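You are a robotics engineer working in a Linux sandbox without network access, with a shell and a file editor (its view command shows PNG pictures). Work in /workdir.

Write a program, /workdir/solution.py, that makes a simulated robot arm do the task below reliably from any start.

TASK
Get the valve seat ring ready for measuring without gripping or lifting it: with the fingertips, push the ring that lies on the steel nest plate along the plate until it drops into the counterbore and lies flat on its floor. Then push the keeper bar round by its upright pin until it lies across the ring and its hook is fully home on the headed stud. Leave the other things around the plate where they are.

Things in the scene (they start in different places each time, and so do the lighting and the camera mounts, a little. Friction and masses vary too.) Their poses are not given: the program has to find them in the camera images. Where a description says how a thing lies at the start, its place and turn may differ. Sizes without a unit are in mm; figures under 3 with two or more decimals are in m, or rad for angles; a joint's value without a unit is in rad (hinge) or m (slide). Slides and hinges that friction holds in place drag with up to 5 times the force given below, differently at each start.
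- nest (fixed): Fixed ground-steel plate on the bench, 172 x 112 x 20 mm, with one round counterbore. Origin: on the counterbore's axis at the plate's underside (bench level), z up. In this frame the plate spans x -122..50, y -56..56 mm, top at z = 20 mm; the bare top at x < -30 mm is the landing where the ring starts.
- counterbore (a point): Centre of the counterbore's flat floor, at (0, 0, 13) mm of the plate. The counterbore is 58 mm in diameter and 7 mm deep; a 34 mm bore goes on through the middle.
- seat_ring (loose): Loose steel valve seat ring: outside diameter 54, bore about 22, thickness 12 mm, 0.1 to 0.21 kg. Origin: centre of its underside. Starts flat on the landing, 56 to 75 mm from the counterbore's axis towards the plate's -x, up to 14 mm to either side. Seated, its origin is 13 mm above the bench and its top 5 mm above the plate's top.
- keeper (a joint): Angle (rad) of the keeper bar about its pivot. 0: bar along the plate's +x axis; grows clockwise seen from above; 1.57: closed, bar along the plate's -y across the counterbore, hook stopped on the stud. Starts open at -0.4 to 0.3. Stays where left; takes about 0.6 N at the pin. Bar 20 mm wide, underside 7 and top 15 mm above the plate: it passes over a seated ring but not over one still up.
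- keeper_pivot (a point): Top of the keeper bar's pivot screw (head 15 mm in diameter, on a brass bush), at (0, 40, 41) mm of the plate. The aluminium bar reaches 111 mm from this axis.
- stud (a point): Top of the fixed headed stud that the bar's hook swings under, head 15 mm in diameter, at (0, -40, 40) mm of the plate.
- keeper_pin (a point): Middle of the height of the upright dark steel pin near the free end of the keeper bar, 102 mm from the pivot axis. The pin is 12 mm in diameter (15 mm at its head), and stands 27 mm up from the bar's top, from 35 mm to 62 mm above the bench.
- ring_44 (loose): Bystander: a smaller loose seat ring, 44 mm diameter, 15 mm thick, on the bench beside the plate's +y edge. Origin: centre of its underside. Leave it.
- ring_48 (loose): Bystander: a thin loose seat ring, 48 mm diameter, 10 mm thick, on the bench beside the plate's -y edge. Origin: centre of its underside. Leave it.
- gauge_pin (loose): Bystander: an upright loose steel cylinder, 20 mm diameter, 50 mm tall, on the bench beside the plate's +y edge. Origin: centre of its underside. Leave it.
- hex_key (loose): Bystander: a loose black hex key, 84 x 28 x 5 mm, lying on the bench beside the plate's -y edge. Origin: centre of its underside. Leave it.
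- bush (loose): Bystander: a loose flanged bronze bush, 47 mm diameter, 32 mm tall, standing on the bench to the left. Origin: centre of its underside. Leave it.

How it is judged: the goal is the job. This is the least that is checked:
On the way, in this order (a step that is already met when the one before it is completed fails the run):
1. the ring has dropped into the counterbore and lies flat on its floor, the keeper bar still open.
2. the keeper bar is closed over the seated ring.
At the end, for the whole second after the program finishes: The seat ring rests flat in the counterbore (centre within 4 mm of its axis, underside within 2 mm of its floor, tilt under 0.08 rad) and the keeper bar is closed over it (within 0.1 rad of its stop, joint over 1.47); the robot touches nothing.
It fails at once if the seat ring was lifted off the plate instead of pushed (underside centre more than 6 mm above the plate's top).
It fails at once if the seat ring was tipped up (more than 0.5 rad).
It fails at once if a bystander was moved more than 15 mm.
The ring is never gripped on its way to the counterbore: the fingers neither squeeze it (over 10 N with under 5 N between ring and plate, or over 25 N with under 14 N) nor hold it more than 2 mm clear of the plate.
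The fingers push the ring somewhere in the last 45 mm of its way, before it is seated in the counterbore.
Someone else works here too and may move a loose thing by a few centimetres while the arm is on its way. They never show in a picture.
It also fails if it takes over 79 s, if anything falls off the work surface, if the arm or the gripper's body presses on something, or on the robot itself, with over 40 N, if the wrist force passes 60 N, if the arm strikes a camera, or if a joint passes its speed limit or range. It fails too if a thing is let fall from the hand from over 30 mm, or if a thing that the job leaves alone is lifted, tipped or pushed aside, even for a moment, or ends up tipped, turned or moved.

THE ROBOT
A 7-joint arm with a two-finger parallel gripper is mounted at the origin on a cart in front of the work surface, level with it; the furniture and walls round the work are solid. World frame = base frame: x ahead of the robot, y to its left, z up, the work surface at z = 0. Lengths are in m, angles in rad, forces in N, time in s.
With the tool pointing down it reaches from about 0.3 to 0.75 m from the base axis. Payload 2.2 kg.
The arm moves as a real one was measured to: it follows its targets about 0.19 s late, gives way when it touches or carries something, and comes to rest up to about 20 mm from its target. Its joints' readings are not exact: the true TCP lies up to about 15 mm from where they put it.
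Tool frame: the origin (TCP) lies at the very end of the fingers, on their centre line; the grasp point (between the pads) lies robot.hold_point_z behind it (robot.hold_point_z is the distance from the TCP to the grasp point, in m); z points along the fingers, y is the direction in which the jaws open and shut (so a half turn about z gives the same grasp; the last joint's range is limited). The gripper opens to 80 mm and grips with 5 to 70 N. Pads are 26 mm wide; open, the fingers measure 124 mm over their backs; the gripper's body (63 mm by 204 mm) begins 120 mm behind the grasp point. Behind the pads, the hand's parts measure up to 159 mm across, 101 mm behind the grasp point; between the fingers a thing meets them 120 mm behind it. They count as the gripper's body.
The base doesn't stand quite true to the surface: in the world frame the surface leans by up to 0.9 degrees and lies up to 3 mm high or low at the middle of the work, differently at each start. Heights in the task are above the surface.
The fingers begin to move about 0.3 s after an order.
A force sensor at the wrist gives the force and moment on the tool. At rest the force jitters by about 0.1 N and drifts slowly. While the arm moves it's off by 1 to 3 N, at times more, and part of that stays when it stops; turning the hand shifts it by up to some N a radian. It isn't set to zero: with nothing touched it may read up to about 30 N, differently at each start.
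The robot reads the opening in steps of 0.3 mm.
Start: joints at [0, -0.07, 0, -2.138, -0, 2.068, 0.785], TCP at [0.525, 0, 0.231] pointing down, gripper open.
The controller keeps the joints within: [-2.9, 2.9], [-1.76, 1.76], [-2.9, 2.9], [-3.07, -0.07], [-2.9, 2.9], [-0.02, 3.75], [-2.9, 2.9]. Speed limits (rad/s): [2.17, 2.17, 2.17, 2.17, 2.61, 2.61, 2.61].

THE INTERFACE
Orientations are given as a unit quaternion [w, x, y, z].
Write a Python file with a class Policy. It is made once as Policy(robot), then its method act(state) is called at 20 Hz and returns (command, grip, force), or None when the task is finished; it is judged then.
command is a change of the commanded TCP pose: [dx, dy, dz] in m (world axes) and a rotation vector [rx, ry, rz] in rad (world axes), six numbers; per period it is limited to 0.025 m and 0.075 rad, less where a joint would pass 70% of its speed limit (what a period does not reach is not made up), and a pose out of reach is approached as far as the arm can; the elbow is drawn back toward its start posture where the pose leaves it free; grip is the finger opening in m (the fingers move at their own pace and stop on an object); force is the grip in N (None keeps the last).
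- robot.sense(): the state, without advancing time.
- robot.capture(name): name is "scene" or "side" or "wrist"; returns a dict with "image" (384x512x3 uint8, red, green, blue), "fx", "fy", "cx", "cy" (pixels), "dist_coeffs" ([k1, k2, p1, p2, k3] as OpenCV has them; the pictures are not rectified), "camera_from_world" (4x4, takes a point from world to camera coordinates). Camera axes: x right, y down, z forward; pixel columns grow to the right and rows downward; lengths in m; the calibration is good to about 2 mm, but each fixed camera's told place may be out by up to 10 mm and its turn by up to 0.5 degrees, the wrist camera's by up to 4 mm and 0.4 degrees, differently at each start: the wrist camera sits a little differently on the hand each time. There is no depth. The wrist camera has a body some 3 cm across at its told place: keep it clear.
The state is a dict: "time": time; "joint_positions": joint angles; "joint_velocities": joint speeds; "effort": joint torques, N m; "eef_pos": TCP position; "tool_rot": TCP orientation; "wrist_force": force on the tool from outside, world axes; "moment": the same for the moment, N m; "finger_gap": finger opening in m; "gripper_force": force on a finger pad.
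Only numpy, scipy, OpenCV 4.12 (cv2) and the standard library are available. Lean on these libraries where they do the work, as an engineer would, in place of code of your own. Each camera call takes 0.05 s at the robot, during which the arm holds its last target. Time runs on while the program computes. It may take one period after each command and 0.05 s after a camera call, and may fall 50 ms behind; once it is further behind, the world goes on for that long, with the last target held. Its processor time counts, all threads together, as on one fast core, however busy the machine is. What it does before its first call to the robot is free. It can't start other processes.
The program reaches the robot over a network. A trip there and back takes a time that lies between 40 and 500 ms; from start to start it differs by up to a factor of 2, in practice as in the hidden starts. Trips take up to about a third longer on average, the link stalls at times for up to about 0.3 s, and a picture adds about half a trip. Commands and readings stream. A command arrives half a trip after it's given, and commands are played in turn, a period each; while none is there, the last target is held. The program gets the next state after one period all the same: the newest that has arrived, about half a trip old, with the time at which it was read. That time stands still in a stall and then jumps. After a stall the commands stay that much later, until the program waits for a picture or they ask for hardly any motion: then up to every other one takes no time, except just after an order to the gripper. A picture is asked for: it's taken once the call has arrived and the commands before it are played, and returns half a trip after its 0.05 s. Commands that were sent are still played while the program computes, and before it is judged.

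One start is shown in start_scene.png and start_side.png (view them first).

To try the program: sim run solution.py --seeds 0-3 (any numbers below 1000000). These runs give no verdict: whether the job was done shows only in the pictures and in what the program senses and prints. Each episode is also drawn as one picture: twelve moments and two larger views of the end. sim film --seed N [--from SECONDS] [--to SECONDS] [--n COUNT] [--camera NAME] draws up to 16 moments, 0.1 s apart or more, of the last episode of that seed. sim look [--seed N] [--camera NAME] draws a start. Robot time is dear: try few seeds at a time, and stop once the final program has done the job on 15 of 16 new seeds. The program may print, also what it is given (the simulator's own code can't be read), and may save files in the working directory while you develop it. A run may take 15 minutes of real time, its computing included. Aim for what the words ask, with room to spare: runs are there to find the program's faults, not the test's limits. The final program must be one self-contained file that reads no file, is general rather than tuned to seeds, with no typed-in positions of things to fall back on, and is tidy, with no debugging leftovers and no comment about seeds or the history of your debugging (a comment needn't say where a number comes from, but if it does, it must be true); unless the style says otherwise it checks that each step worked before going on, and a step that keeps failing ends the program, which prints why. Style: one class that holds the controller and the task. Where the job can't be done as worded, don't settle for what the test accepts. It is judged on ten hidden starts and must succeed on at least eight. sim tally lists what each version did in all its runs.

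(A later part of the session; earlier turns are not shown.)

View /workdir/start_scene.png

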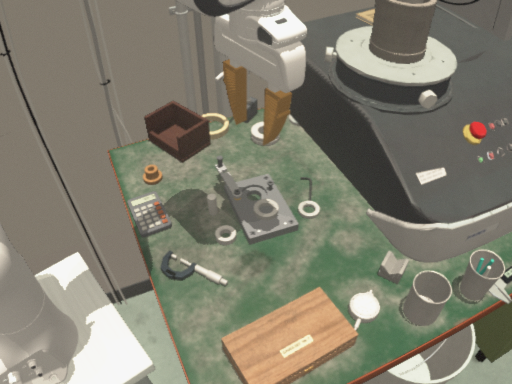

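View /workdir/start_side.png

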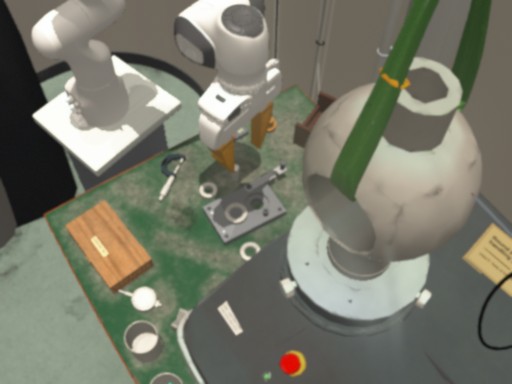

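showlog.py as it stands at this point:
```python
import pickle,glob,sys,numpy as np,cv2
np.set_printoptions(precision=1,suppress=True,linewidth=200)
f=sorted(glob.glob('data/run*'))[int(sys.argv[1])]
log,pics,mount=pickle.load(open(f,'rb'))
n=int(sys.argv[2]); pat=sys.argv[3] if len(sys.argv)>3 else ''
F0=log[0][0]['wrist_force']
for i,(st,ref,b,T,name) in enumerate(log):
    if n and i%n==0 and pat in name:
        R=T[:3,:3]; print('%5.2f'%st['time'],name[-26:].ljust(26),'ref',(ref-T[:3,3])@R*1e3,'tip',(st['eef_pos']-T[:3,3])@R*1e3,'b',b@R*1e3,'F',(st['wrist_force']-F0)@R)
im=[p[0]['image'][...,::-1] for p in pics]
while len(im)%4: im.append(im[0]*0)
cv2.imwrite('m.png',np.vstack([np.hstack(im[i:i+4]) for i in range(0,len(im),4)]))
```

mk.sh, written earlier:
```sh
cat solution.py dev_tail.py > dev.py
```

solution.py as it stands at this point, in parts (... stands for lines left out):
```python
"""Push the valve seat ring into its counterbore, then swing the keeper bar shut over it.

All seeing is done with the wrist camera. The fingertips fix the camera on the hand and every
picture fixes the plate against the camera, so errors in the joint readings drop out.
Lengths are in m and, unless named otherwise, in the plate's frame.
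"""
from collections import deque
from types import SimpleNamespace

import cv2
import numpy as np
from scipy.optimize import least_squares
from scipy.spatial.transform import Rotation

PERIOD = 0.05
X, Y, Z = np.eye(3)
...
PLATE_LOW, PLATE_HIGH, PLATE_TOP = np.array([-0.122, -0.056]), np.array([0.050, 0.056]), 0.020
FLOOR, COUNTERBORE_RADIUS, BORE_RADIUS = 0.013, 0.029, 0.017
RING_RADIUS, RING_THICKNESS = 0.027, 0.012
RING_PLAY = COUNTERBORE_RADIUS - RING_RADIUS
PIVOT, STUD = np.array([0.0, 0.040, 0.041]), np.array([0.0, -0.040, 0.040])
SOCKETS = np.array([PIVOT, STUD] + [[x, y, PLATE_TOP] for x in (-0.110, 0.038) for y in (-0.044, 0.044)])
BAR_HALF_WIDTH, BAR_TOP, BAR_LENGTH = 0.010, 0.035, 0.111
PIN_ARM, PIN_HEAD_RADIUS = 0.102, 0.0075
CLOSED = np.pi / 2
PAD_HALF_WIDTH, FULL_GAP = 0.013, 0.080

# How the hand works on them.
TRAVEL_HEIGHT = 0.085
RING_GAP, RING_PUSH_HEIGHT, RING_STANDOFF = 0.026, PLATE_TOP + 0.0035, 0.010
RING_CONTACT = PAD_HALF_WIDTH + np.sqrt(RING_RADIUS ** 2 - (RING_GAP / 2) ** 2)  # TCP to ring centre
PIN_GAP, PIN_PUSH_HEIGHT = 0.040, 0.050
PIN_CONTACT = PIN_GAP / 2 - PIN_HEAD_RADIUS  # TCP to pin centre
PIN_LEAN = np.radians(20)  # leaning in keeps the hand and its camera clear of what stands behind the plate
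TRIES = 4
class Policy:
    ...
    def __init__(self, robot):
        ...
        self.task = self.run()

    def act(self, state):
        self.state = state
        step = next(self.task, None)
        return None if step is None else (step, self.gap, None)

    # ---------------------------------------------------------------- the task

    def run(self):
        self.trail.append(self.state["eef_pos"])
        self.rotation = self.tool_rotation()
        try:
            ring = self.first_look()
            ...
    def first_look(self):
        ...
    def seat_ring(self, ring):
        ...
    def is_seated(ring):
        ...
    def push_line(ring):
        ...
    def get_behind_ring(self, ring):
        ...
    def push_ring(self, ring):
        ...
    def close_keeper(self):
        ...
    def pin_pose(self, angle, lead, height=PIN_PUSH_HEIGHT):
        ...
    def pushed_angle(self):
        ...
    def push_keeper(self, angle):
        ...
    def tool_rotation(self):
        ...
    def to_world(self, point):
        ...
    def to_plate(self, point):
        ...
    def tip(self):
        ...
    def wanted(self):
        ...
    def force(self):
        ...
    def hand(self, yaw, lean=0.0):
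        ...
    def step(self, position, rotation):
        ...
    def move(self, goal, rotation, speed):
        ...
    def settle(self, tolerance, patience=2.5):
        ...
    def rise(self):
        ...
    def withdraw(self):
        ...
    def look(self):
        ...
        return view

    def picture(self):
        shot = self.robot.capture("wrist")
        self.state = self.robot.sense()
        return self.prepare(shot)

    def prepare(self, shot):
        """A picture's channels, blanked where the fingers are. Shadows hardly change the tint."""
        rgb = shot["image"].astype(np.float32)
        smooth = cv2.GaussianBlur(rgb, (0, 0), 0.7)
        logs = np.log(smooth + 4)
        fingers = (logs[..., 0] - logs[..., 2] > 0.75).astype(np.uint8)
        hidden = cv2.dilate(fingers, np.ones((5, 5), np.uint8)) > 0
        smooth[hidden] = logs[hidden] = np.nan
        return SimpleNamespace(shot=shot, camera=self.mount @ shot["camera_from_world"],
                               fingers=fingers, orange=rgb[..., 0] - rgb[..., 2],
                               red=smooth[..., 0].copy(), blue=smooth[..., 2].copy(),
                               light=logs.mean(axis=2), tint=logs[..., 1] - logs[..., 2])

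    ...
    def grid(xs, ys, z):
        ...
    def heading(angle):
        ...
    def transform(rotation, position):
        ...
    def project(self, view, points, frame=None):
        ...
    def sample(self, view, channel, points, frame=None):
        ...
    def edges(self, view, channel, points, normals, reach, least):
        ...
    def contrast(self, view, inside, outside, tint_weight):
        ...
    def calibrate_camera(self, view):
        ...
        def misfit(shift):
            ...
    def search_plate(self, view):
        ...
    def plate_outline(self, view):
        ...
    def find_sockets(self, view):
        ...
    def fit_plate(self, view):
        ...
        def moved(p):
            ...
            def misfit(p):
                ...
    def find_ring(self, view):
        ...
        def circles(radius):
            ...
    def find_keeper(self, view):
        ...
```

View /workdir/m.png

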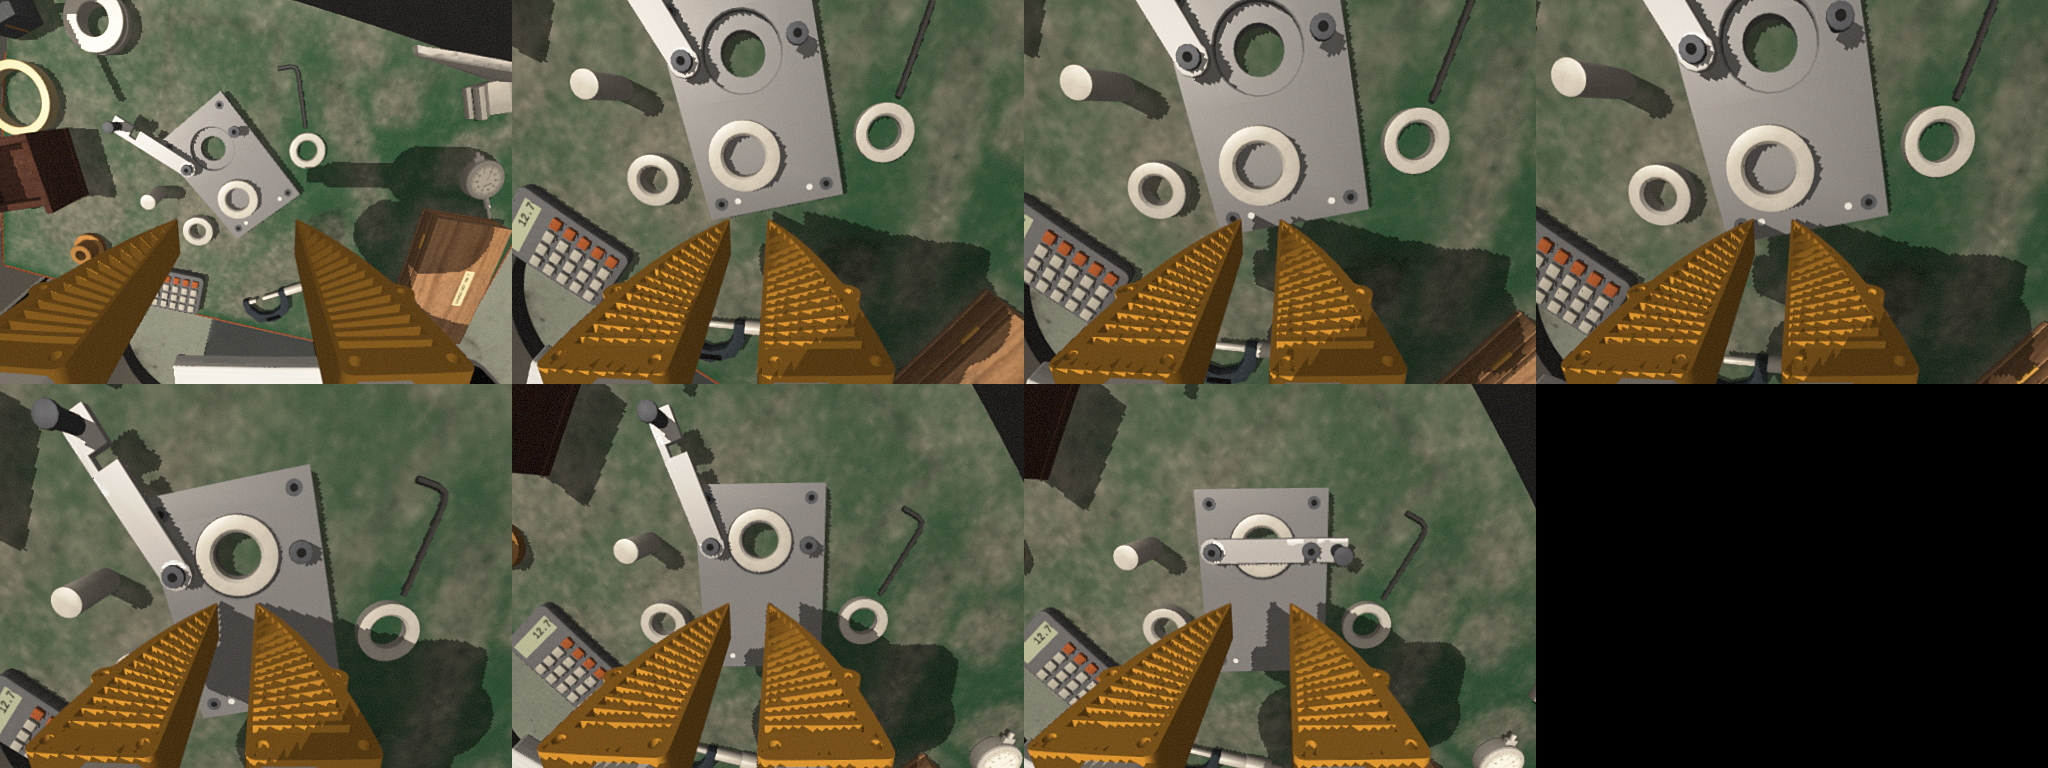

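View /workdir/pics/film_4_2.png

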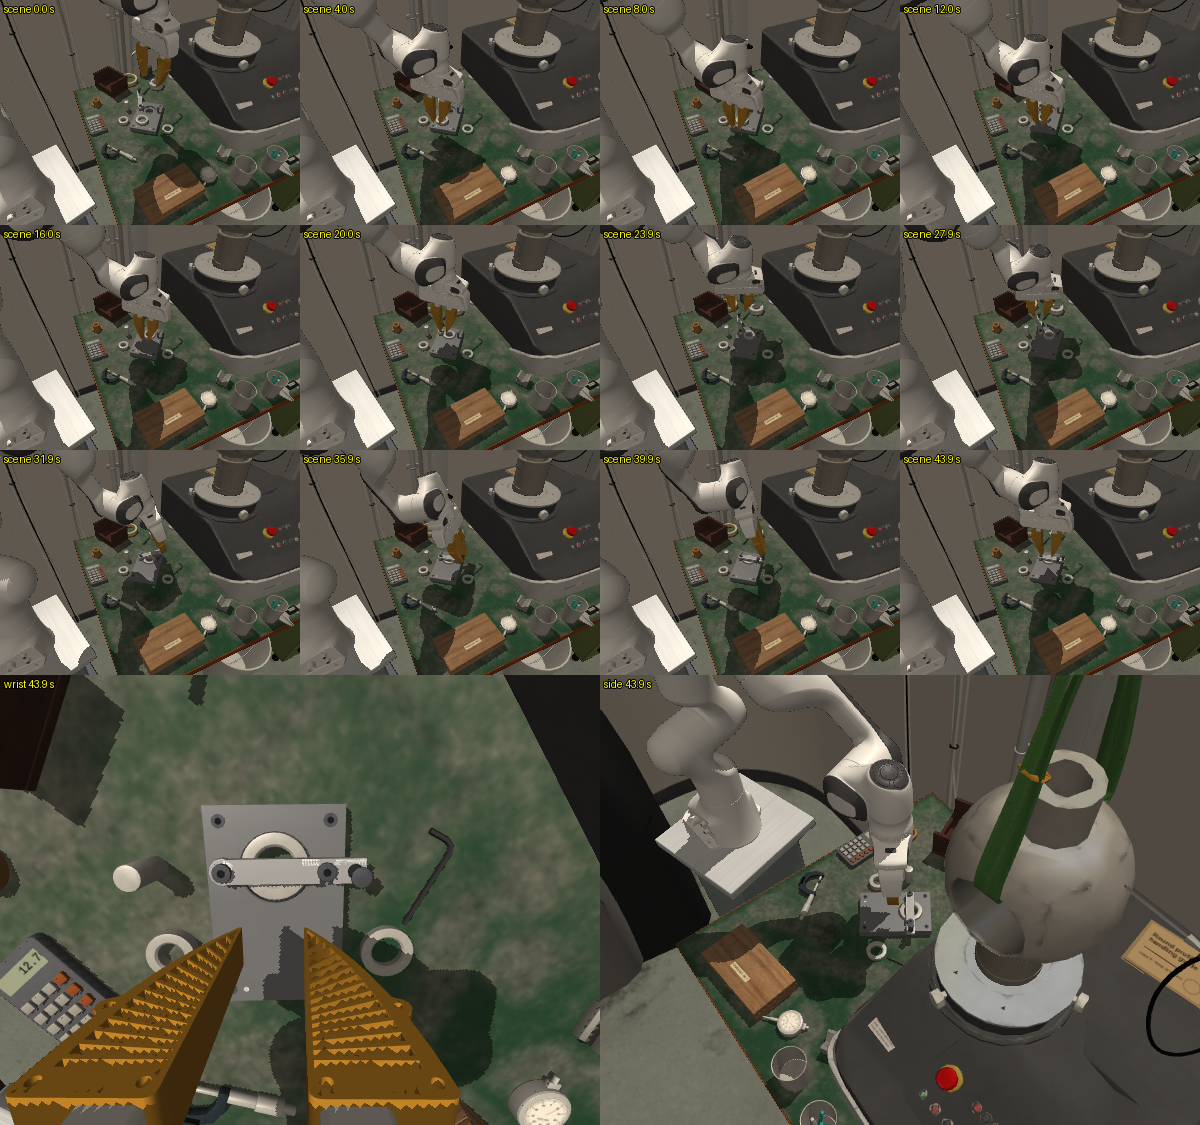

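```bash
cd /workdir; cat > edit.py <<'E'
s=open('solution.py').read()
a=s.index('    # ---------------------------------------------------------------- the task')
b=s.index('    def prepare(self, shot):')
new='''    # ---------------------------------------------------------------- the task

    def run(self):
        self.trail.append(self.state["eef_pos"])
        self.rotation = self.tool_rotation()
        try:
            ring = yield from self.find_work()
            yield from self.seat_ring(ring)
            yield from self.close_keeper()
            print("Done: the ring is seated and the keeper is closed over it.")
        except RuntimeError as error:
            print(f"Stopped: {error}.")
            yield from self.rise()

    def find_work(self):
        """Calibrate the camera and find the plate, from higher up if need be. Returns the ring's place."""
        for _ in range(TRIES):
            view = self.picture()
            if self.calibrate_camera(view) and self.search_plate(view) and self.fit_plate(view):
                return self.find_ring(view)
            self.plate = np.eye(4)
            yield from self.go(self.wanted() + 0.03 * Z, self.rotation, 0.10, 0.010)
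        raise RuntimeError("the wrist camera does not show the nest plate and the fingertips")

    def inspect(self, finder, name, x):
        """Look down on the plate from ahead of x, from other sides too if glare or a finger is in the way."""
        yield from self.rise()
        for y in (0, 0.035, -0.035):
            yield from self.travel([x, y, TRAVEL_HEIGHT], self.hand(0), 0.015)
            view = self.picture()
            found = finder(view) if self.fit_plate(view) else None
            if found is not None:
                return found
        raise RuntimeError(f"the {name} is not to be seen on the plate")

    def seat_ring(self, ring):
        self.gap = RING_GAP
        for _ in range(2 * TRIES):
            if ring is None:
                ring = yield from self.inspect(self.find_ring, "ring", PLATE_LOW[0] - 0.010)
            if self.is_seated(ring):
                return
            ring, ready = yield from self.get_behind_ring(ring)
            if ready:
                goal, yaw = self.push_line(ring)
                yield from self.push_ring(goal, yaw)
                ring = yield from self.inspect(self.find_ring, "ring", goal[0] - 0.040)
        raise RuntimeError("the ring would not go into the counterbore")

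    @staticmethod
    def is_seated(ring):
        """A ring that still leans on the near rim stands higher and short of the axis."""
        down = ring[2] < FLOOR + RING_THICKNESS + 0.001 or ring[0] > RING_PLAY / 2
        return down and np.linalg.norm(ring[:2]) < RING_PLAY + 0.0015

    def push_line(self, ring):
        """Where to push the ring's centre to, and the heading of that push."""
        centre = ring * [1, 1, 0]
        yaw = np.arctan2(-ring[1], -ring[0])
        if np.linalg.norm(centre) < COUNTERBORE_RADIUS or abs(yaw) <= GATE:
            yaw = np.clip(yaw, -GATE, GATE)
            ahead = self.heading(yaw)
            return centre + (RING_PLAY + OVERTRAVEL - centre @ ahead) * ahead, yaw
        # From here the pivot or the stud is in the way: first bring the ring into line.
        goal = min(ring[0] + abs(ring[1]), -0.040) * X
        return goal, np.arctan2(-ring[1], goal[0] - ring[0])

    def get_behind_ring(self, ring):
        """Bring the fingertips down behind the ring in stages, checking that it has not been moved.

        Returns where the ring was last seen, and whether the fingers stand ready to push it.
        """
        for height, speed, tolerance in RING_APPROACH:
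            _, yaw = self.push_line(ring)
            stance = ring * [1, 1, 0] - (RING_CONTACT + RING_STANDOFF) * self.heading(yaw) + height * Z
            first = height == RING_APPROACH[0][0]
            if first:
                yield from self.travel(stance, self.hand(yaw), tolerance)
            elif not (yield from self.go(stance, self.hand(yaw), speed, tolerance, TOUCH_FORCE)):
                return None, False
            view = self.picture()
            self.fit_plate(view)
            expected, ring = ring, self.find_ring(view)
            if ring is None or np.linalg.norm((ring - expected)[:2]) > (0.015 if first else 0.005):
                yield from self.rise()
                return ring, False
        return ring, True

    def push_ring(self, goal, yaw):
        """Push the ring, cradled between the two fingertips, to the goal or until it meets a wall."""
        ahead = self.heading(yaw)
        end = goal - RING_CONTACT * ahead + RING_PUSH_HEIGHT * Z
        left = (end - self.wanted()) @ ahead
        rest = self.force()
        yield from self.move(end - left * ahead, self.hand(yaw), 0.025)
        while left > -MAX_LEAD:
            left -= np.clip(left, 0.012, 0.025) * PERIOD
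            yield self.step(self.to_world(end - left * ahead), self.rotation, ahead)
            if (rest - self.force()) @ ahead > TOUCH_FORCE or (self.tip() - end) @ ahead > 0:
                break
        yield from self.back_off(ahead)

    def close_keeper(self):
        for attempt in range(TRIES):
            angle = yield from self.inspect(self.find_keeper, "keeper bar", -0.036)
            if angle > CLOSED - 0.035:
                return
            if attempt < TRIES - 1:
                yield from self.push_keeper(angle)
        raise RuntimeError(f"the keeper bar stops at {angle:.2f} rad")

    def tangent(self, angle):
        return self.heading(-angle - np.pi / 2)

    def pin_pose(self, angle, lead, height=PIN_PUSH_HEIGHT):
        """The hand astride the pin at a keeper angle, its TCP a lead ahead of the pin."""
        pin = PIVOT * [1, 1, 0] + PIN_ARM * self.heading(-angle) + height * Z
        return pin + lead * self.tangent(angle), self.hand(-angle, PIN_LEAN)

    def pushed_angle(self):
        """The keeper angle at which the pushing pad now stands."""
        x, y, _ = self.tip() - PIVOT
        return -np.arctan2(y, x) - np.arcsin(PIN_CONTACT / np.hypot(x, y))

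    def push_keeper(self, angle):
        """Lower the open jaws round the pin and push it along its arc with one pad until it stops."""
        self.gap = PIN_GAP
        yield from self.travel(*self.pin_pose(angle, 0, TRAVEL_HEIGHT), 0.004)
        if not (yield from self.go(*self.pin_pose(angle, 0), 0.04, 0.004, TOUCH_FORCE)):
            return
        rest, drags = self.force(), []
        lead, speed = 0.0, 0.010
        while lead < PIN_CONTACT + MAX_LEAD:
            reached = self.pushed_angle()
            drag = (rest - self.force()) @ self.tangent(reached)
            if reached < CLOSED - 0.12:
                drags.append(drag)
            elif drag > np.median(drags[-20:] or [2]) + TOUCH_FORCE or reached > CLOSED + 0.10:
                break
            if drag > CRASH_FORCE:
                break
            # Straight up to the pin, round the arc, and straight on into the stop.
            speed = min(speed + 0.002, np.clip(0.1 * (CLOSED - reached), 0.015, 0.050))
            if lead < PIN_CONTACT or angle >= CLOSED:
                lead += speed * PERIOD
            else:
                angle += speed * PERIOD / PIN_ARM
            place, rotation = self.pin_pose(angle, lead)
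            yield self.step(self.to_world(place), rotation, self.tangent(reached))
        yield from self.back_off(self.tangent(self.pushed_angle()))

    # ---------------------------------------------------------------- moving

    def tool_rotation(self):
        return Rotation.from_quat(self.state["tool_rot"], scalar_first=True)

    def to_world(self, point):
        return self.plate[:3, :3] @ point + self.plate[:3, 3]

    def to_plate(self, point):
        return (point - self.plate[:3, 3]) @ self.plate[:3, :3]

    def tip(self):
        return self.to_plate(self.state["eef_pos"])

    def wanted(self):
        return self.to_plate(self.trail[-1])

    def force(self):
        return np.mean([state["wrist_force"] for state in self.readings][-3:], axis=0) @ self.plate[:3, :3]

    def hand(self, yaw, lean=0.0):
        """World orientation of the tool pointing down at the plate, its camera side towards yaw."""
        return Rotation.from_matrix(self.plate[:3, :3]) * Rotation.from_euler("ZXY", [yaw, np.pi, lean])

    def tracking_error(self):
        """From the TCP to the nearest point of its recent path, as the arm runs late by an unknown time."""
        path = np.array(self.trail)[:-5] - self.state["eef_pos"]
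        legs = np.diff(path, axis=0)
        share = np.clip(-(path[:-1] * legs).sum(axis=1) / ((legs ** 2).sum(axis=1) + 1e-12), 0, 1)
        return min(path[:-1] + share[:, None] * legs, key=np.linalg.norm)

    def step(self, position, rotation, pushing=np.zeros(3)):
        """The change that takes the wanted pose here (world), with feedback except along a push."""
        before = self.trail[-1] + self.bias
        if self.fresh and len(self.trail) == self.trail.maxlen:
            error, pushing = self.tracking_error(), self.plate[:3, :3] @ pushing
            error = np.clip(error - (error @ pushing) * pushing, -0.005, 0.005)
            self.bias = np.clip(self.bias + FEEDBACK_GAIN * PERIOD * error, -0.025, 0.025)
        turn = (rotation * self.rotation.inv()).as_rotvec()
        self.trail.append(position)
        self.rotation = rotation
        return np.r_[position + self.bias - before, turn]

    def move(self, goal, rotation, speed):
        """A smooth straight move of the wanted pose, at a top speed."""
        start, first = self.trail[-1], self.rotation
        shift, turn = self.to_world(goal) - start, (rotation * first.inv()).as_rotvec()
        duration = 1.5 * max(np.linalg.norm(shift) / speed, np.linalg.norm(turn) / TURN_SPEED)
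        for u in np.linspace(0, 1, int(duration / PERIOD) + 2)[1:]:
            share = u * u * (3 - 2 * u)
            yield self.step(start + share * shift, Rotation.from_rotvec(share * turn) * first)

    def go(self, goal, rotation, speed, tolerance, limit=CRASH_FORCE):
        """Move, then wait a while for the arm to rest within a tolerance. False if it met something."""
        rest = self.force()
        holding = (self.step(self.trail[-1], rotation) for _ in range(int(SETTLE_TIME / PERIOD)))
        for change in chain(self.move(goal, rotation, speed), holding):
            yield change
            if np.linalg.norm(self.force() - rest) > limit:
                yield from self.back_off(-Z)
                return False
            positions = [state["eef_pos"] for state in self.readings]
            if (np.ptp(positions, axis=0).max() < 0.0007 and np.linalg.norm(self.tip() - goal) < tolerance
                    and np.ptp(np.array(self.trail)[-8:], axis=0).max() == 0):
                break
        return True

    def travel(self, goal, rotation, tolerance):
        if not (yield from self.go(goal, rotation, TRAVEL_SPEED, tolerance)):
            raise RuntimeError("the hand ran into something on its way")

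    def back_off(self, pushing):
        """Take the pressure off what the fingers were pushing, and rise."""
        yield from self.move(self.tip() - 0.008 * pushing + 0.004 * Z, self.rotation, TRAVEL_SPEED)
        yield from self.rise()

    def rise(self):
        """Straight up until the fingertips really are clear of everything on the plate."""
        if self.wanted()[2] < TRAVEL_HEIGHT - 0.005:
            yield from self.move(self.wanted() * [1, 1, 0] + TRAVEL_HEIGHT * Z, self.rotation, 0.12)
            for _ in range(int(SETTLE_TIME / PERIOD)):
                if self.tip()[2] > TRAVEL_HEIGHT - 0.015:
                    break
                yield self.step(self.trail[-1], self.rotation)

    # ---------------------------------------------------------------- seeing

    def picture(self):
        shot = self.robot.capture("wrist")
        self.state = self.robot.sense()
        return self.prepare(shot)

'''
s=s[:a]+new+s[b:]
a=s.index('# How the hand works on them.'); b=s.index('    # ---------------------------------------------------------------- the task')
s=s[:a]+'''# Pushing the ring.
RING_GAP, RING_PUSH_HEIGHT, RING_STANDOFF = 0.026, PLATE_TOP + 0.0035, 0.009
RING_CONTACT = PAD_HALF_WIDTH + np.sqrt(RING_RADIUS ** 2 - (RING_GAP / 2) ** 2)  # TCP to ring centre
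RING_APPROACH = ((0.072, None, 0.008), (0.042, 0.05, 0.004), (RING_PUSH_HEIGHT, 0.025, 0.002))
GATE = np.radians(17)  # the ring passes between pivot and stud within this angle of the plate's x axis
OVERTRAVEL = 0.007     # how far past the expected wall the fingers may go to feel it

# Pushing the keeper's pin.
PIN_GAP, PIN_PUSH_HEIGHT = 0.040, 0.051
PIN_CONTACT = PIN_GAP / 2 - PIN_HEAD_RADIUS  # TCP to pin centre
PIN_LEAN = np.radians(20)  # leaning in keeps the hand and its camera clear of what stands behind the plate

# The arm.
TRAVEL_HEIGHT, TRAVEL_SPEED, TURN_SPEED = 0.085, 0.15, 1.0
TOUCH_FORCE, CRASH_FORCE = 4.5, 14.0
MAX_LEAD = 0.045  # the arm is soft: its target may run this far past the end of a push
FEEDBACK_GAIN, SETTLE_TIME = 1.3, 3.0
TRIES = 4


class Policy:
    """The task is a generator that yields one pose change per control period."""

    def __init__(self, robot):
        self.robot = robot
        self.state = None
        self.fresh = False              # whether the state is newer than the last period's
        self.readings = deque(maxlen=5)
        self.gap = FULL_GAP
        self.mount = np.eye(4)          # correction to the wrist camera's told pose
        self.plate = np.eye(4)          # world_from_plate, in the world as the joint readings have it
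        self.trail = deque(maxlen=19)   # latest wanted TCP positions, world
        self.rotation = None            # wanted tool orientation, world
        self.bias = np.zeros(3)         # added to the wanted position against sag and joint friction
        self.task = self.run()

    def act(self, state):
        self.state = state
        self.fresh = not self.readings or state["time"] > self.readings[-1]["time"]
        if self.fresh:
            self.readings.append(state)
        change = next(self.task, None)
        return None if change is None else (change, self.gap, None)

'''+s[b:]
s=s.replace('from collections import deque\n','from collections import deque\nfrom itertools import chain\n')
open('solution.py','w').write(s)
E
python3 edit.py
cat > touch_tail.py <<'E'

_P2=Policy
class Policy(_P2):
    def push_ring(s, goal, yaw):
        p=s.wanted(); rest=s.force(); rec=[]
        for k in range(100):
            p=p-[0,0,.0003]
            yield s.step(s.to_world(p), s.rotation, -Z)
            f=(s.force()-rest)[2]; rec.append((s.tip()[2]*1e3,f))
            if f>3: break
        print('TOUCH', np.array(rec)[-12::2].tolist().__repr__()[:0], np.array(rec)[-14::2].T)
        yield from s.go(p*[1,1,0]+RING_PUSH_HEIGHT*Z, s.rotation, .03, .002, 30)
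        yield from super().push_ring(goal, yaw)
E
sh mk.sh; cat dev.py touch_tail.py > devt.py; sim run devt.py --seeds 3-5
```

```text
seed 3: ran (40.41 s, 0.61 s of it while the program computed)
  peaks (forces smoothed over 0.04 s; joint_speed as a share of its limit): {'wrist_N': 9.25, 'joint_speed': 0.5}
  printed:
    mount [-0.6 -0.3 -2.2]
    t0.2 True plate [577.8  14.6   1.5] [-1.1 -0.4 42. ] tip [-48.6  21.5 225. ] (124, 124, 5)
         ring [-58.4  -9.6  34. ] [0.95, 0.99, 90, 86]
    t3.1 True plate [576.4  18.2   0.2] [-1.3 -0.4 42.3] tip [-106.3  -21.    74.4] (106, 107, 4)
         ring [-59.   -9.1  30.7] [0.74, 0.71, 87, 84]
    t5.1 True plate [576.4  19.2   0.1] [-1.1 -0.5 42.4] tip [-104.2  -17.5   43. ] (87, 87, 4)
         ring [-58.9  -9.2  31. ] [0.77, 0.75, 89, 88]
    t7.3 True plate [576.4  19.6   0. ] [-1.2 -0.4 42.4] tip [-105.   -15.9   24.6] (78, 81, 3)
         ring [-58.9  -9.2  31.1] [0.81, 0.75, 89, 89]
    TOUCH  [[21.  21.  21.  20.9 20.9 20.8 20.8]
     [ 1.1  1.3  1.3  1.7  2.1  2.5  2.9]]
    t21.4 True plate [577.7  18.    1.3] [-1.2 -0.6 42.3] tip [-31.    2.3  84.3] (77, 77, 3)
         ring [ 1.9 -0.1 23.7] [0.9, 0.57, 90, 85]
    t22.6 True plate [577.6  18.    1.3] [-1.2 -0.6 42.3] tip [-36.3   0.9  85.7] (81, 81, 3)
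         keeper 0.085 (1.73, 0.48)
    t38.9 True plate [577.7  18.2   1.5] [-1.2 -0.6 42.3] tip [-36.3   1.   87.9] (86, 87, 4)
         keeper 1.57 (1.16, 0.4)
    Done: the ring is seated and the keeper is closed over it.
seed 4: ran (37.93 s, 0.59 s of it while the program computed)
  peaks (forces smoothed over 0.04 s; joint_speed as a share of its limit): {'wrist_N': 11.55, 'joint_speed': 0.5}
  printed:
    mount [-0.7 -1.8  1.1]
    t0.2 True plate [541.  -67.9   6.8] [-0.5  0.7 37.5] tip [ 24.7  62.8 219.7] (77, 77, 4)
         ring [-77.9   3.2  30.2] [0.83, 0.8, 79, 76]
    t3.5 True plate [538.  -63.5   3.4] [-0.4  0.9 37.9] tip [-124.     2.1   77.2] (95, 96, 4)
         ring [-77.8   3.3  30.6] [0.98, 0.98, 85, 84]
    t5.9 True plate [538.1 -62.6   3.5] [-0.4  0.9 38. ] tip [-123.6    3.4   43.1] (81, 84, 4)
         ring [-77.6   3.4  30.5] [0.98, 0.99, 90, 89]
    t7.9 True plate [538.3 -62.    3.6] [-0.5  0.8 37.9] tip [-124.1    5.3   24.9] (76, 77, 3)
         ring [-77.7   3.3  30.7] [0.98, 0.99, 87, 87]
    TOUCH  [[22.3 22.1 22.1 22.  21.9 21.9 21.8]
     [ 0.3  1.1  1.3  1.7  2.2  2.6  3. ]]
    t18.9 True plate [539.6 -64.8   4.5] [-0.4  0.9 37.8] tip [-29.4   4.   82. ] (75, 76, 3)
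         ring [ 1.8 -0.4 24.5] [1.0, 0.99, 90, 89]
    t20.1 True plate [539.6 -64.8   4.6] [-0.6  0.8 37.8] tip [-32.7   2.1  82.5] (76, 78, 3)
         keeper -0.15 (1.83, 0.35)
    t36.5 True plate [539.7 -64.8   4.8] [-0.7  0.8 37.8] tip [-35.5   1.4  87.9] (89, 90, 4)
         keeper 1.57 (1.42, 0.43)
    Done: the ring is seated and the keeper is closed over it.
seed 5: ran (38.56 s, 0.6 s of it while the program computed)
  peaks (forces smoothed over 0.04 s; joint_speed as a share of its limit): {'wrist_N': 8.44, 'joint_speed': 0.52}
  printed:
    mount [ 0.5 -3.8 -0.4]
    t0.2 True plate [541.2  31.6   1.3] [-0.8 -0.1 44.8] tip [-34.5 -13.  224.2] (82, 82, 5)
         ring [-74.4  -6.9  32.8] [0.63, 0.78, 90, 81]
    t3.1 True plate [539.6  36.5  -0. ] [-0.7 -0.1 45.1] tip [-123.4  -15.2   75.6] (99, 102, 4)
         ring [-74.9  -6.5  29.8] [0.97, 0.99, 90, 90]
    t5.2 True plate [539.5  37.6   0. ] [-0.3 -0.2 45.2] tip [-121.2  -11.7   43. ] (87, 87, 4)
         ring [-74.9  -6.4  30.6] [0.98, 0.99, 90, 90]
    t7.3 True plate [539.4  38.1   0.1] [-0.4 -0.3 45.3] tip [-121.3  -10.4   24.5] (76, 77, 3)
         ring [-74.9  -6.5  30.5] [0.99, 0.99, 90, 90]
    TOUCH  [[21.9 21.6 21.6 21.6 21.5 21.4 21.4]
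     [ 0.3  1.   1.6  1.5  1.8  2.4  2.9]]
    t20.4 True plate [541.   36.3   1. ] [-0.3 -0.4 45.1] tip [-27.    0.9  81. ] (77, 77, 3)
         ring [ 1.8 -0.4 24.3] [1.0, 0.92, 90, 90]
    t21.8 True plate [541.   36.3   1.1] [-0.3 -0.3 45.1] tip [-34.8   0.6  84.8] (82, 82, 3)
         keeper 0.21 (1.86, 0.31)
    t37.1 True plate [541.   36.4   1.2] [-0.4 -0.4 45.1] tip [-35.7   1.   87.9] (88, 88, 4)
         keeper 1.57 (1.31, 0.27)
    Done: the ring is seated and the keeper is closed over it.
seed 3 drawn, picture: /workdir/pics/film_7_3.png
seed 4 drawn, picture: /workdir/pics/film_7_4.png
seed 5 drawn, picture: /workdir/pics/film_7_5.png
3 run
```

```bash
cd /workdir; python3 showlog.py -3 4 push_ | awk 'NR>20'; python3 showlog.py -2 3 back_off;
```

View /workdir/m.png

```text
11.37 push_ring/go               ref [-120.7  -10.7   23.5] tip [-120.7  -10.6   21.3] b [ 5.1 -1.9 -0.2] F [-3.8  1.   3.4]
11.56 push_ring/go               ref [-120.7  -10.7   23.5] tip [-120.7  -10.6   21.4] b [ 5.1 -1.9  0.3] F [-3.6  1.   3.1]
11.76 push_ring/go               ref [-120.7  -10.7   23.5] tip [-120.7  -10.6   21.4] b [ 5.1 -1.9  0.9] F [-3.5  0.9  2.7]
11.97 push_ring/go               ref [-120.7  -10.7   23.5] tip [-120.7  -10.7   21.5] b [ 5.1 -1.9  1.4] F [-3.5  0.6  2.3]
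12.17 push_ring/push_ring/move   ref [-120.7  -10.5   23.5] tip [-120.7  -10.7   21.5] b [ 5.1 -1.9  1.9] F [-3.3  0.5  2. ]
12.37 push_ring/push_ring        ref [-115.7  -10.    23.5] tip [-120.6  -10.7   21.6] b [ 5.1 -1.9  2.4] F [-3.2  0.3  1.6]
12.56 push_ring/push_ring        ref [-110.7   -9.6   23.5] tip [-120.3  -10.7   21.7] b [ 5.1 -1.8  2.9] F [-3.1  0.   0.5]
12.77 push_ring/push_ring        ref [-105.8   -9.2   23.5] tip [-116.7  -10.5   22.9] b [ 5.1 -1.8  3.2] F [-2.7 -0.1  0.3]
12.96 push_ring/push_ring        ref [-100.8   -8.7   23.5] tip [-112.3  -10.7   24.4] b [ 5.1 -1.6  3.2] F [-2.9 -0.4 -0.2]
13.17 push_ring/push_ring        ref [-95.8  -8.3  23.5] tip [-108.   -10.9   26.1] b [ 5.  -1.2  2.6] F [-2.9  0.2 -0.5]
13.37 push_ring/push_ring        ref [-90.8  -7.9  23.5] tip [-104.   -10.6   27.3] b [ 5.  -0.8  1.8] F [-2.8 -0.2 -0.3]
13.55 push_ring/push_ring        ref [-85.8  -7.4  23.5] tip [-99.7  -9.9  27.7] b [ 5.  -0.5  0.7] F [-3.1  0.1 -0.1]
13.76 push_ring/push_ring        ref [-80.9  -7.   23.5] tip [-94.3  -9.   27.1] b [ 4.9 -0.2 -0.3] F [-3.  -0.5  0.2]
13.96 push_ring/push_ring        ref [-75.9  -6.6  23.5] tip [-89.2  -8.4  26.4] b [ 4.9 -0.  -1.1] F [-2.9 -0.1  0.4]
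14.16 push_ring/push_ring        ref [-70.9  -6.2  23.5] tip [-84.1  -7.7  25.4] b [ 4.9  0.1 -1.7] F [-3.3  0.1  0.3]
14.37 push_ring/push_ring        ref [-65.9  -5.7  23.5] tip [-78.8  -7.2  24.5] b [ 4.9  0.2 -2. ] F [-3.2 -0.2  0.1]
14.56 push_ring/push_ring        ref [-60.9  -5.3  23.5] tip [-73.8  -6.8  23.8] b [ 4.9  0.3 -2.2] F [-3.1 -0.2  0.5]
14.77 push_ring/push_ring        ref [-55.9  -4.9  23.5] tip [-68.2  -6.5  23.2] b [ 4.9  0.4 -2.1] F [-3.1  0.   0.5]
14.96 push_ring/push_ring        ref [-51.   -4.4  23.5] tip [-63.4  -6.   23. ] b [ 4.9  0.6 -2. ] F [-2.9  0.   0.5]
15.17 push_ring/push_ring        ref [-46.6  -4.   23.5] tip [-58.1  -5.5  23.1] b [ 4.9  0.7 -1.9] F [-3.2 -0.   0.2]
15.26 push_ring/push_ring        ref [-43.1  -3.7  23.5] tip [-55.8  -5.2  23.1] b [ 4.9  0.7 -1.9] F [-3.4  0.3  0.2]
15.57 push_ring/push_ring        ref [-40.2  -3.5  23.5] tip [-48.7  -4.4  23.1] b [ 4.9  0.8 -1.8] F [-2.9 -0.   0.1]
15.75 push_ring/push_ring        ref [-37.8  -3.3  23.5] tip [-46.2  -4.2  23.1] b [ 4.9  0.8 -1.7] F [-3.3  0.1  0.1]
15.96 push_ring/push_ring        ref [-35.4  -3.1  23.5] tip [-42.7  -3.9  23. ] b [ 4.9  0.9 -1.6] F [-3.   0.2 -0.2]
16.16 push_ring/push_ring        ref [-33.   -2.9  23.5] tip [-41.2  -2.9  22.5] b [ 4.9  0.8 -1.3] F [-4.4 -0.3  0.6]
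16.36 push_ring/push_ring        ref [-30.6  -2.7  23.5] tip [-40.7  -2.7  22.5] b [ 4.9  0.6 -1.1] F [-4.9 -0.2  0.6]
16.56 push_ring/push_ring        ref [-28.2  -2.4  23.5] tip [-39.6  -2.3  22.6] b [ 4.9  0.3 -0.8] F [-3.  -0.6 -0.5]
16.76 push_ring/push_ring        ref [-25.8  -2.2  23.5] tip [-33.4  -2.3  23.6] b [ 4.9  0.2 -0.8] F [-3.1  0.1  0.2]
16.94 push_ring/push_ring        ref [-23.4  -2.   23.5] tip [-31.2  -2.5  23.4] b [ 4.9  0.1 -0.8] F [-4.5 -0.6  0.4]
17.16 push_ring/push_ring        ref [-21.   -1.8  23.5] tip [-30.7  -2.9  23.4] b [ 4.9  0.1 -0.7] F [-5.2 -0.8  0.7]
17.36 push_ring/push_ring        ref [-18.7  -1.6  23.5] tip [-30.3  -3.2  23.4] b [ 4.9  0.2 -0.7] F [-6.  -0.8  0.9]
17.56 push_ring/push_ring        ref [-16.3  -1.4  23.5] tip [-30.   -3.1  23.4] b [ 4.9  0.3 -0.7] F [-7.1 -1.2  1. ]
17.75 ng/push_ring/back_off/move ref [-16.9  -1.5  23.9] tip [-29.8  -3.   23.3] b [ 5.2  0.5 -0.6] F [-7.8 -1.6  0.7]
17.95 ng/push_ring/back_off/move ref [-37.8  -3.7  27.3] tip [-29.6  -3.   23.3] b [ 6.7  0.7 -0.6] F [-9.  -2.1  1.3]
18.16 sh_ring/back_off/rise/move ref [-37.8  -3.7  37.5] tip [-29.6  -3.1  23.3] b [ 8.   0.8 -0.3] F [-9.2 -1.6  1.5]
18.36 sh_ring/back_off/rise/move ref [-37.8  -3.7  59. ] tip [-31.   -4.1  23.2] b [8.1 1.  0.4] F [-4.   0.4  0.1]
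18.57 sh_ring/back_off/rise/move ref [-37.8  -3.7  79. ] tip [-30.9  -4.9  24.4] b [8.2 1.4 1.1] F [-3.6 -0.1 -0.9]
18.77 ng/push_ring/back_off/rise ref [-37.8  -3.7  85. ] tip [-30.1  -5.9  37.5] b [7.7 1.9 0.6] F [-2.5 -0.5 -0.4]
18.96 ng/push_ring/back_off/rise ref [-37.8  -3.7  85. ] tip [-29.2  -7.2  61.7] b [6.  2.1 0.6] F [-2.   0.3 -0. ]
21.44 push_keeper/travel/go      ref [-35.6   0.   84.9] tip [-34.3   0.2  84.3] b [-1.9  7.2  5.2] F [-2.3 -0.3 -0. ]
21.97 push_keeper/travel/go      ref [-24.7   1.5  84.9] tip [-34.8   0.7  84.8] b [-2.2  7.   5.2] F [-2.4 -0.2  0.1]
22.18 push_keeper/travel/go      ref [-3.   4.5 84.9] tip [-34.8   0.8  84.9] b [-2.3  6.8  5.2] F [-2.1 -0.2  0. ]
22.38 push_keeper/travel/go      ref [24.6  8.3 84.9] tip [-30.6   2.9  85.6] b [-2.3  6.4  5.1] F [-2.5  0.1 -0.1]
22.58 push_keeper/travel/go      ref [53.3 12.3 85. ] tip [-11.8   5.9  88.8] b [-2.2  5.9  4.5] F [-3.2 -0.4  0.1]
22.78 push_keeper/travel/go      ref [78.5 15.8 85. ] tip [14.5 11.6 92.1] b [-2.1  4.9  3.2] F [-3.1  0.2  0.3]
22.98 push_keeper/travel/go      ref [95.4 18.1 85. ] tip [42.8 16.7 92.4] b [-1.9  3.5  1.9] F [-3.   0.7 -0.7]
23.18 push_keeper/travel/go      ref [99.8 18.7 85. ] tip [67.5 20.7 89.8] b [-1.6  1.9  0.6] F [-3.3  0.9 -0.7]
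23.38 push_keeper/travel/go      ref [99.8 18.7 85. ] tip [83.3 23.5 86.4] b [-1.5  0.3 -0.2] F [-3.5  0.5 -0.5]
23.58 push_keeper/travel/go      ref [99.8 18.7 85. ] tip [87.7 23.8 83.7] b [-1.3 -1.4 -0.1] F [-4.   0.7 -0.9]
23.77 push_keeper/travel/go      ref [99.8 18.7 85. ] tip [88.6 22.9 83.4] b [-1.1 -3.   0.3] F [-3.9  0.6 -0.9]
23.98 push_keeper/travel/go      ref [99.8 18.7 85. ] tip [89.8 22.1 83.9] b [-0.2 -3.9  0.7] F [-3.7  0.6 -0.7]
24.16 push_keeper/travel/go      ref [99.8 18.7 85. ] tip [90.8 21.4 84.3] b [ 1.5 -4.   0.9] F [-3.9  0.5 -0.8]
24.38 push_keeper/travel/go      ref [99.8 18.7 85. ] tip [92.1 20.5 84.7] b [ 3.2 -4.1  1. ] F [-4.   0.6 -0.8]
24.57 push_keeper/travel/go      ref [99.8 18.7 85. ] tip [93.4 19.6 85. ] b [ 4.9 -4.3  1. ] F [-3.8  0.6 -0.7]
24.77 push_keeper/travel/go      ref [99.8 18.7 85. ] tip [94.8 18.7 85.1] b [ 6.3 -4.4  1. ] F [-3.5  0.5 -0.8]
24.98 push_keeper/travel/go      ref [99.8 18.7 85. ] tip [96.2 17.8 85.2] b [ 7.4 -4.2  0.9] F [-3.7  0.6 -0.6]
25.18 push_keeper/travel/go      ref [99.8 18.7 85. ] tip [97.4 17.  85.1] b [ 8.1 -3.8  0.9] F [-3.6  0.3 -0.6]
25.38 push_keeper/travel/go      ref [99.8 18.7 85. ] tip [98.2 16.4 85. ] b [ 8.6 -3.3  0.9] F [-3.6  0.5 -0.8]
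25.57 push_keeper/go             ref [99.8 18.7 84.4] tip [98.7 16.2 84.9] b [ 8.9 -2.6  0.9] F [-3.7  0.4 -0.7]
25.77 push_keeper/go             ref [99.8 18.7 80.4] tip [99.2 16.5 84.9] b [ 9.1 -2.   0.9] F [-3.7  0.4 -0.4]
25.98 push_keeper/go             ref [99.8 18.7 73.8] tip [99.5 17.3 84.5] b [ 9.2 -1.6  0.9] F [-3.7  0.4 -0.4]
26.18 push_keeper/go             ref [99.8 18.7 66. ] tip [99.2 18.9 81.7] b [ 9.3 -1.4  0.9] F [-3.8  0.6 -0.2]
26.36 push_keeper/go             ref [99.8 18.7 58.7] tip [99.3 19.7 76.5] b [ 9.4 -1.6  0.9] F [-3.2  0.7 -0.6]
26.57 push_keeper/go             ref [99.8 18.7 53.2] tip [99.6 20.5 68. ] b [ 9.5 -2.   0.9] F [-3.2  0.6 -0.4]
26.78 push_keeper/go             ref [99.8 18.7 51. ] tip [99.9 21.4 59.8] b [ 9.5 -2.6  0.9] F [-3.8  0.9 -0.7]
26.98 push_keeper/go             ref [99.8 18.7 51. ] tip [100.   21.6  53.8] b [ 9.4 -3.3  0.9] F [-3.6  0.4 -0.8]
27.18 push_keeper/go             ref [99.8 18.7 51. ] tip [100.1  20.8  50.9] b [ 9.4 -4.   0.9] F [-3.6  0.5 -0.5]
27.38 push_keeper/go             ref [99.8 18.7 51. ] tip [100.5  19.8  50.8] b [ 9.2 -4.3  1. ] F [-3.6  0.7 -0.7]
27.57 push_keeper                ref [99.6 18.2 51. ] tip [100.7  19.1  51.3] b [ 8.9 -4.5  1. ] F [-3.6  0.5 -0.6]
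27.77 push_keeper                ref [98.9 14.8 51. ] tip [100.7  18.8  51.4] b [ 8.7 -4.4  0.9] F [-3.8  0.7 -0.6]
27.98 push_keeper                ref [97.9  9.9 51. ] tip [100.6  18.4  51.4] b [ 8.5 -4.4  0.8] F [-3.4  0.8 -0.6]
28.17 push_keeper                ref [96.3  3.5 51. ] tip [99.9 15.8 51.6] b [ 8.3 -4.4  0.7] F [-3.7  0.8 -0.8]
28.38 push_keeper                ref [93.  -4.1 51. ] tip [98.5 10.2 51.6] b [ 8.1 -4.4  0.5] F [-3.6  0.4 -0.9]
28.57 push_keeper                ref [ 88.4 -12.7  51. ] tip [97.4  5.2 51.3] b [ 8.  -4.3  0.4] F [-3.4  1.8 -0.3]
28.77 push_keeper                ref [ 82.8 -21.1  51. ] tip [95.3  0.1 51.3] b [ 7.9 -4.3  0.3] F [-4.2  2.6 -0.4]
28.98 push_keeper                ref [ 76.4 -28.9  51. ] tip [91.4 -9.6 50.9] b [ 7.7 -4.2  0.3] F [-3.5  1.6 -0.6]
29.18 push_keeper                ref [ 69.3 -36.1  51. ] tip [ 87.3 -19.1  50.5] b [ 7.2 -4.   0.4] F [-3.7  2.6 -0.5]
29.38 push_keeper                ref [ 61.6 -42.5  51. ] tip [ 82.3 -27.2  50.2] b [ 6.6 -3.6  0.6] F [-2.6  2.4 -0.5]
29.58 push_keeper                ref [ 53.2 -48.1  51. ] tip [ 75.  -35.   50.1] b [ 5.9 -3.1  0.8] F [-1.7  2.2  0. ]
29.78 push_keeper                ref [ 44.3 -52.9  51. ] tip [ 67.  -41.5  50.2] b [ 5.3 -2.7  1.1] F [-1.2  2.8 -0.7]
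29.98 push_keeper                ref [ 35.  -56.8  51. ] tip [ 58.7 -47.   50.5] b [ 4.9 -2.2  1.2] F [-0.1  2.  -1. ]
30.18 push_keeper                ref [ 25.4 -59.8  51. ] tip [ 49.4 -52.1  50.8] b [ 4.7 -1.9  1.3] F [ 0.2  2.3 -1.1]
30.38 push_keeper                ref [ 15.5 -61.8  51. ] tip [ 41.2 -56.   51.1] b [ 4.5 -1.6  1.3] F [ 0.1  2.6 -1. ]
30.58 push_keeper                ref [  6.1 -62.8  51. ] tip [ 32.4 -59.6  51.8] b [ 4.3 -1.1  1.2] F [ 1.7  2.2 -1. ]
30.77 push_keeper                ref [ -1.6 -62.9  51. ] tip [ 23.2 -61.6  51.9] b [ 4.1 -0.8  0.9] F [ 1.6  1.7 -1.3]
30.98 push_keeper                ref [ -7.3 -62.7  51. ] tip [ 13.7 -62.8  52.2] b [ 4.1 -0.6  0.7] F [ 1.5  1.1 -1.4]
31.18 push_keeper                ref [-11.5 -62.3  51. ] tip [  6.5 -63.2  52.1] b [ 4.  -0.4  0.4] F [ 2.1  0.9 -1.2]
31.38 push_keeper                ref [-14.6 -62.   51. ] tip [  1.  -63.3  51.6] b [ 4.  -0.3  0.2] F [ 2.3  0.4 -0.9]
31.58 push_keeper                ref [-17.6 -62.   51. ] tip [ -3.1 -63.3  50.6] b [ 4.  -0.2  0.2] F [ 2.   0.9 -0.4]
31.78 push_keeper                ref [-20.6 -62.   51. ] tip [ -5.4 -63.3  50. ] b [ 4.  -0.1  0.4] F [ 2.1  0.7 -0.1]
31.98 push_keeper                ref [-23.6 -62.   51. ] tip [ -7.  -64.2  49.7] b [4.  0.2 0.7] F [ 2.5  0.9 -0.2]
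32.18 push_keeper                ref [-26.6 -62.   51. ] tip [-11.7 -66.1  49. ] b [4.  1.  1.1] F [ 3.9  1.8 -0.8]
32.37 push_keeper                ref [-29.6 -62.   51. ] tip [-11.8 -65.7  49.6] b [3.9 2.  1.5] F [ 5.3  0.2 -2.4]
32.58 push_keeper/back_off/move  ref [-29.8 -62.2  51.2] tip [-12.  -65.6  50. ] b [3.6 2.9 1.8] F [ 6.6 -0.5 -3.4]
32.78 push_keeper/back_off/move  ref [ -6.1 -65.3  53.7] tip [-12.3 -65.4  50.4] b [2.1 3.2 2. ] F [ 8.4 -1.4 -4.7]
32.97 _keeper/back_off/rise/move ref [ -4.  -65.6  63.8] tip [-11.9 -64.9  50.6] b [0.4 3.3 2.2] F [ 5.7 -1.7 -2.4]
33.18 _keeper/back_off/rise/move ref [ -4.  -65.6  83.7] tip [ -8.5 -63.1  50.9] b [0.3 3.1 2.9] F [ 1.6  0.1 -1. ]
33.38 push_keeper/back_off/rise  ref [ -4.  -65.6  85. ] tip [ -4.9 -62.7  56.2] b [0.2 2.4 3.2] F [ 0.9  0.2 -1.2]
16.41 ng/push_ring/back_off/move ref [-18.5   0.7  24.5] tip [-30.2   0.8  23.4] b [ 2.2 -0.6 -0.7] F [-5.6 -2.9  1.5]
16.57 ng/push_ring/back_off/move ref [-36.3   1.1  27.1] tip [-30.1   0.8  23.4] b [ 3.6 -0.4 -0.7] F [-6.4 -3.3  1.8]
16.73 sh_ring/back_off/rise/move ref [-38.2   1.1  30.2] tip [-30.    0.8  23.4] b [ 4.9 -0.2 -0.6] F [-6.7 -3.1  1.9]
16.88 sh_ring/back_off/rise/move ref [-38.2   1.1  42.3] tip [-30.8   0.1  23.4] b [ 5.3 -0.1 -0.1] F [-2.7 -2.   1.2]
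17.02 sh_ring/back_off/rise/move ref [-38.2   1.1  59.1] tip [-31.8  -0.4  23.2] b [5.4 0.1 0.5] F [ 0.1 -1.7  0.7]
17.17 sh_ring/back_off/rise/move ref [-38.2   1.1  74.9] tip [-31.5  -0.8  24. ] b [5.5 0.4 1.1] F [-0.5 -1.5 -0.7]
17.30 sh_ring/back_off/rise/move ref [-38.2   1.1  84.3] tip [-31.3  -1.3  28.6] b [5.5 0.8 1. ] F [ 0.1 -1.4 -1.2]
17.47 ng/push_ring/back_off/rise ref [-38.2   1.1  85. ] tip [-30.8  -2.5  44.8] b [4.8 1.3 0.7] F [ 0.6 -2.8 -0.6]
17.62 ng/push_ring/back_off/rise ref [-38.2   1.1  85. ] tip [-31.4  -2.7  63.9] b [3.9 1.6 0.7] F [ 0.4 -2.6  0.5]
31.77 push_keeper/back_off/move  ref [-29.8 -62.6  51.6] tip [-12.5 -65.8  49.9] b [0.5 1.  0.7] F [10.2  2.3 -5. ]
31.93 push_keeper/back_off/move  ref [-10.7 -65.   53.2] tip [-12.7 -65.6  50.2] b [-0.8  0.9  0.9] F [11.1  1.5 -6.1]
32.08 _keeper/back_off/rise/move ref [ -4.5 -65.8  55.1] tip [-12.6 -65.4  50.4] b [-2.2  0.7  1. ] F [10.   0.9 -5.2]
32.23 _keeper/back_off/rise/move ref [ -4.5 -65.8  69.4] tip [-11.5 -64.9  50.3] b [-3.   0.7  1.5] F [ 3.7  2.3 -2.1]
32.38 _keeper/back_off/rise/move ref [ -4.5 -65.8  83.7] tip [-10.1 -64.5  50.3] b [-3.   0.7  2.1] F [ 1.8  3.1 -1.5]
32.53 push_keeper/back_off/rise  ref [ -4.5 -65.8  85. ] tip [ -8.6 -64.9  52.7] b [-3.1  0.6  2.4] F [ 1.3  3.4 -2.2]
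32.67 push_keeper/back_off/rise  ref [ -4.5 -65.8  85. ] tip [ -7.5 -65.6  62.4] b [-2.6  0.5  2.3] F [ 2.   3.2 -1.6]
```

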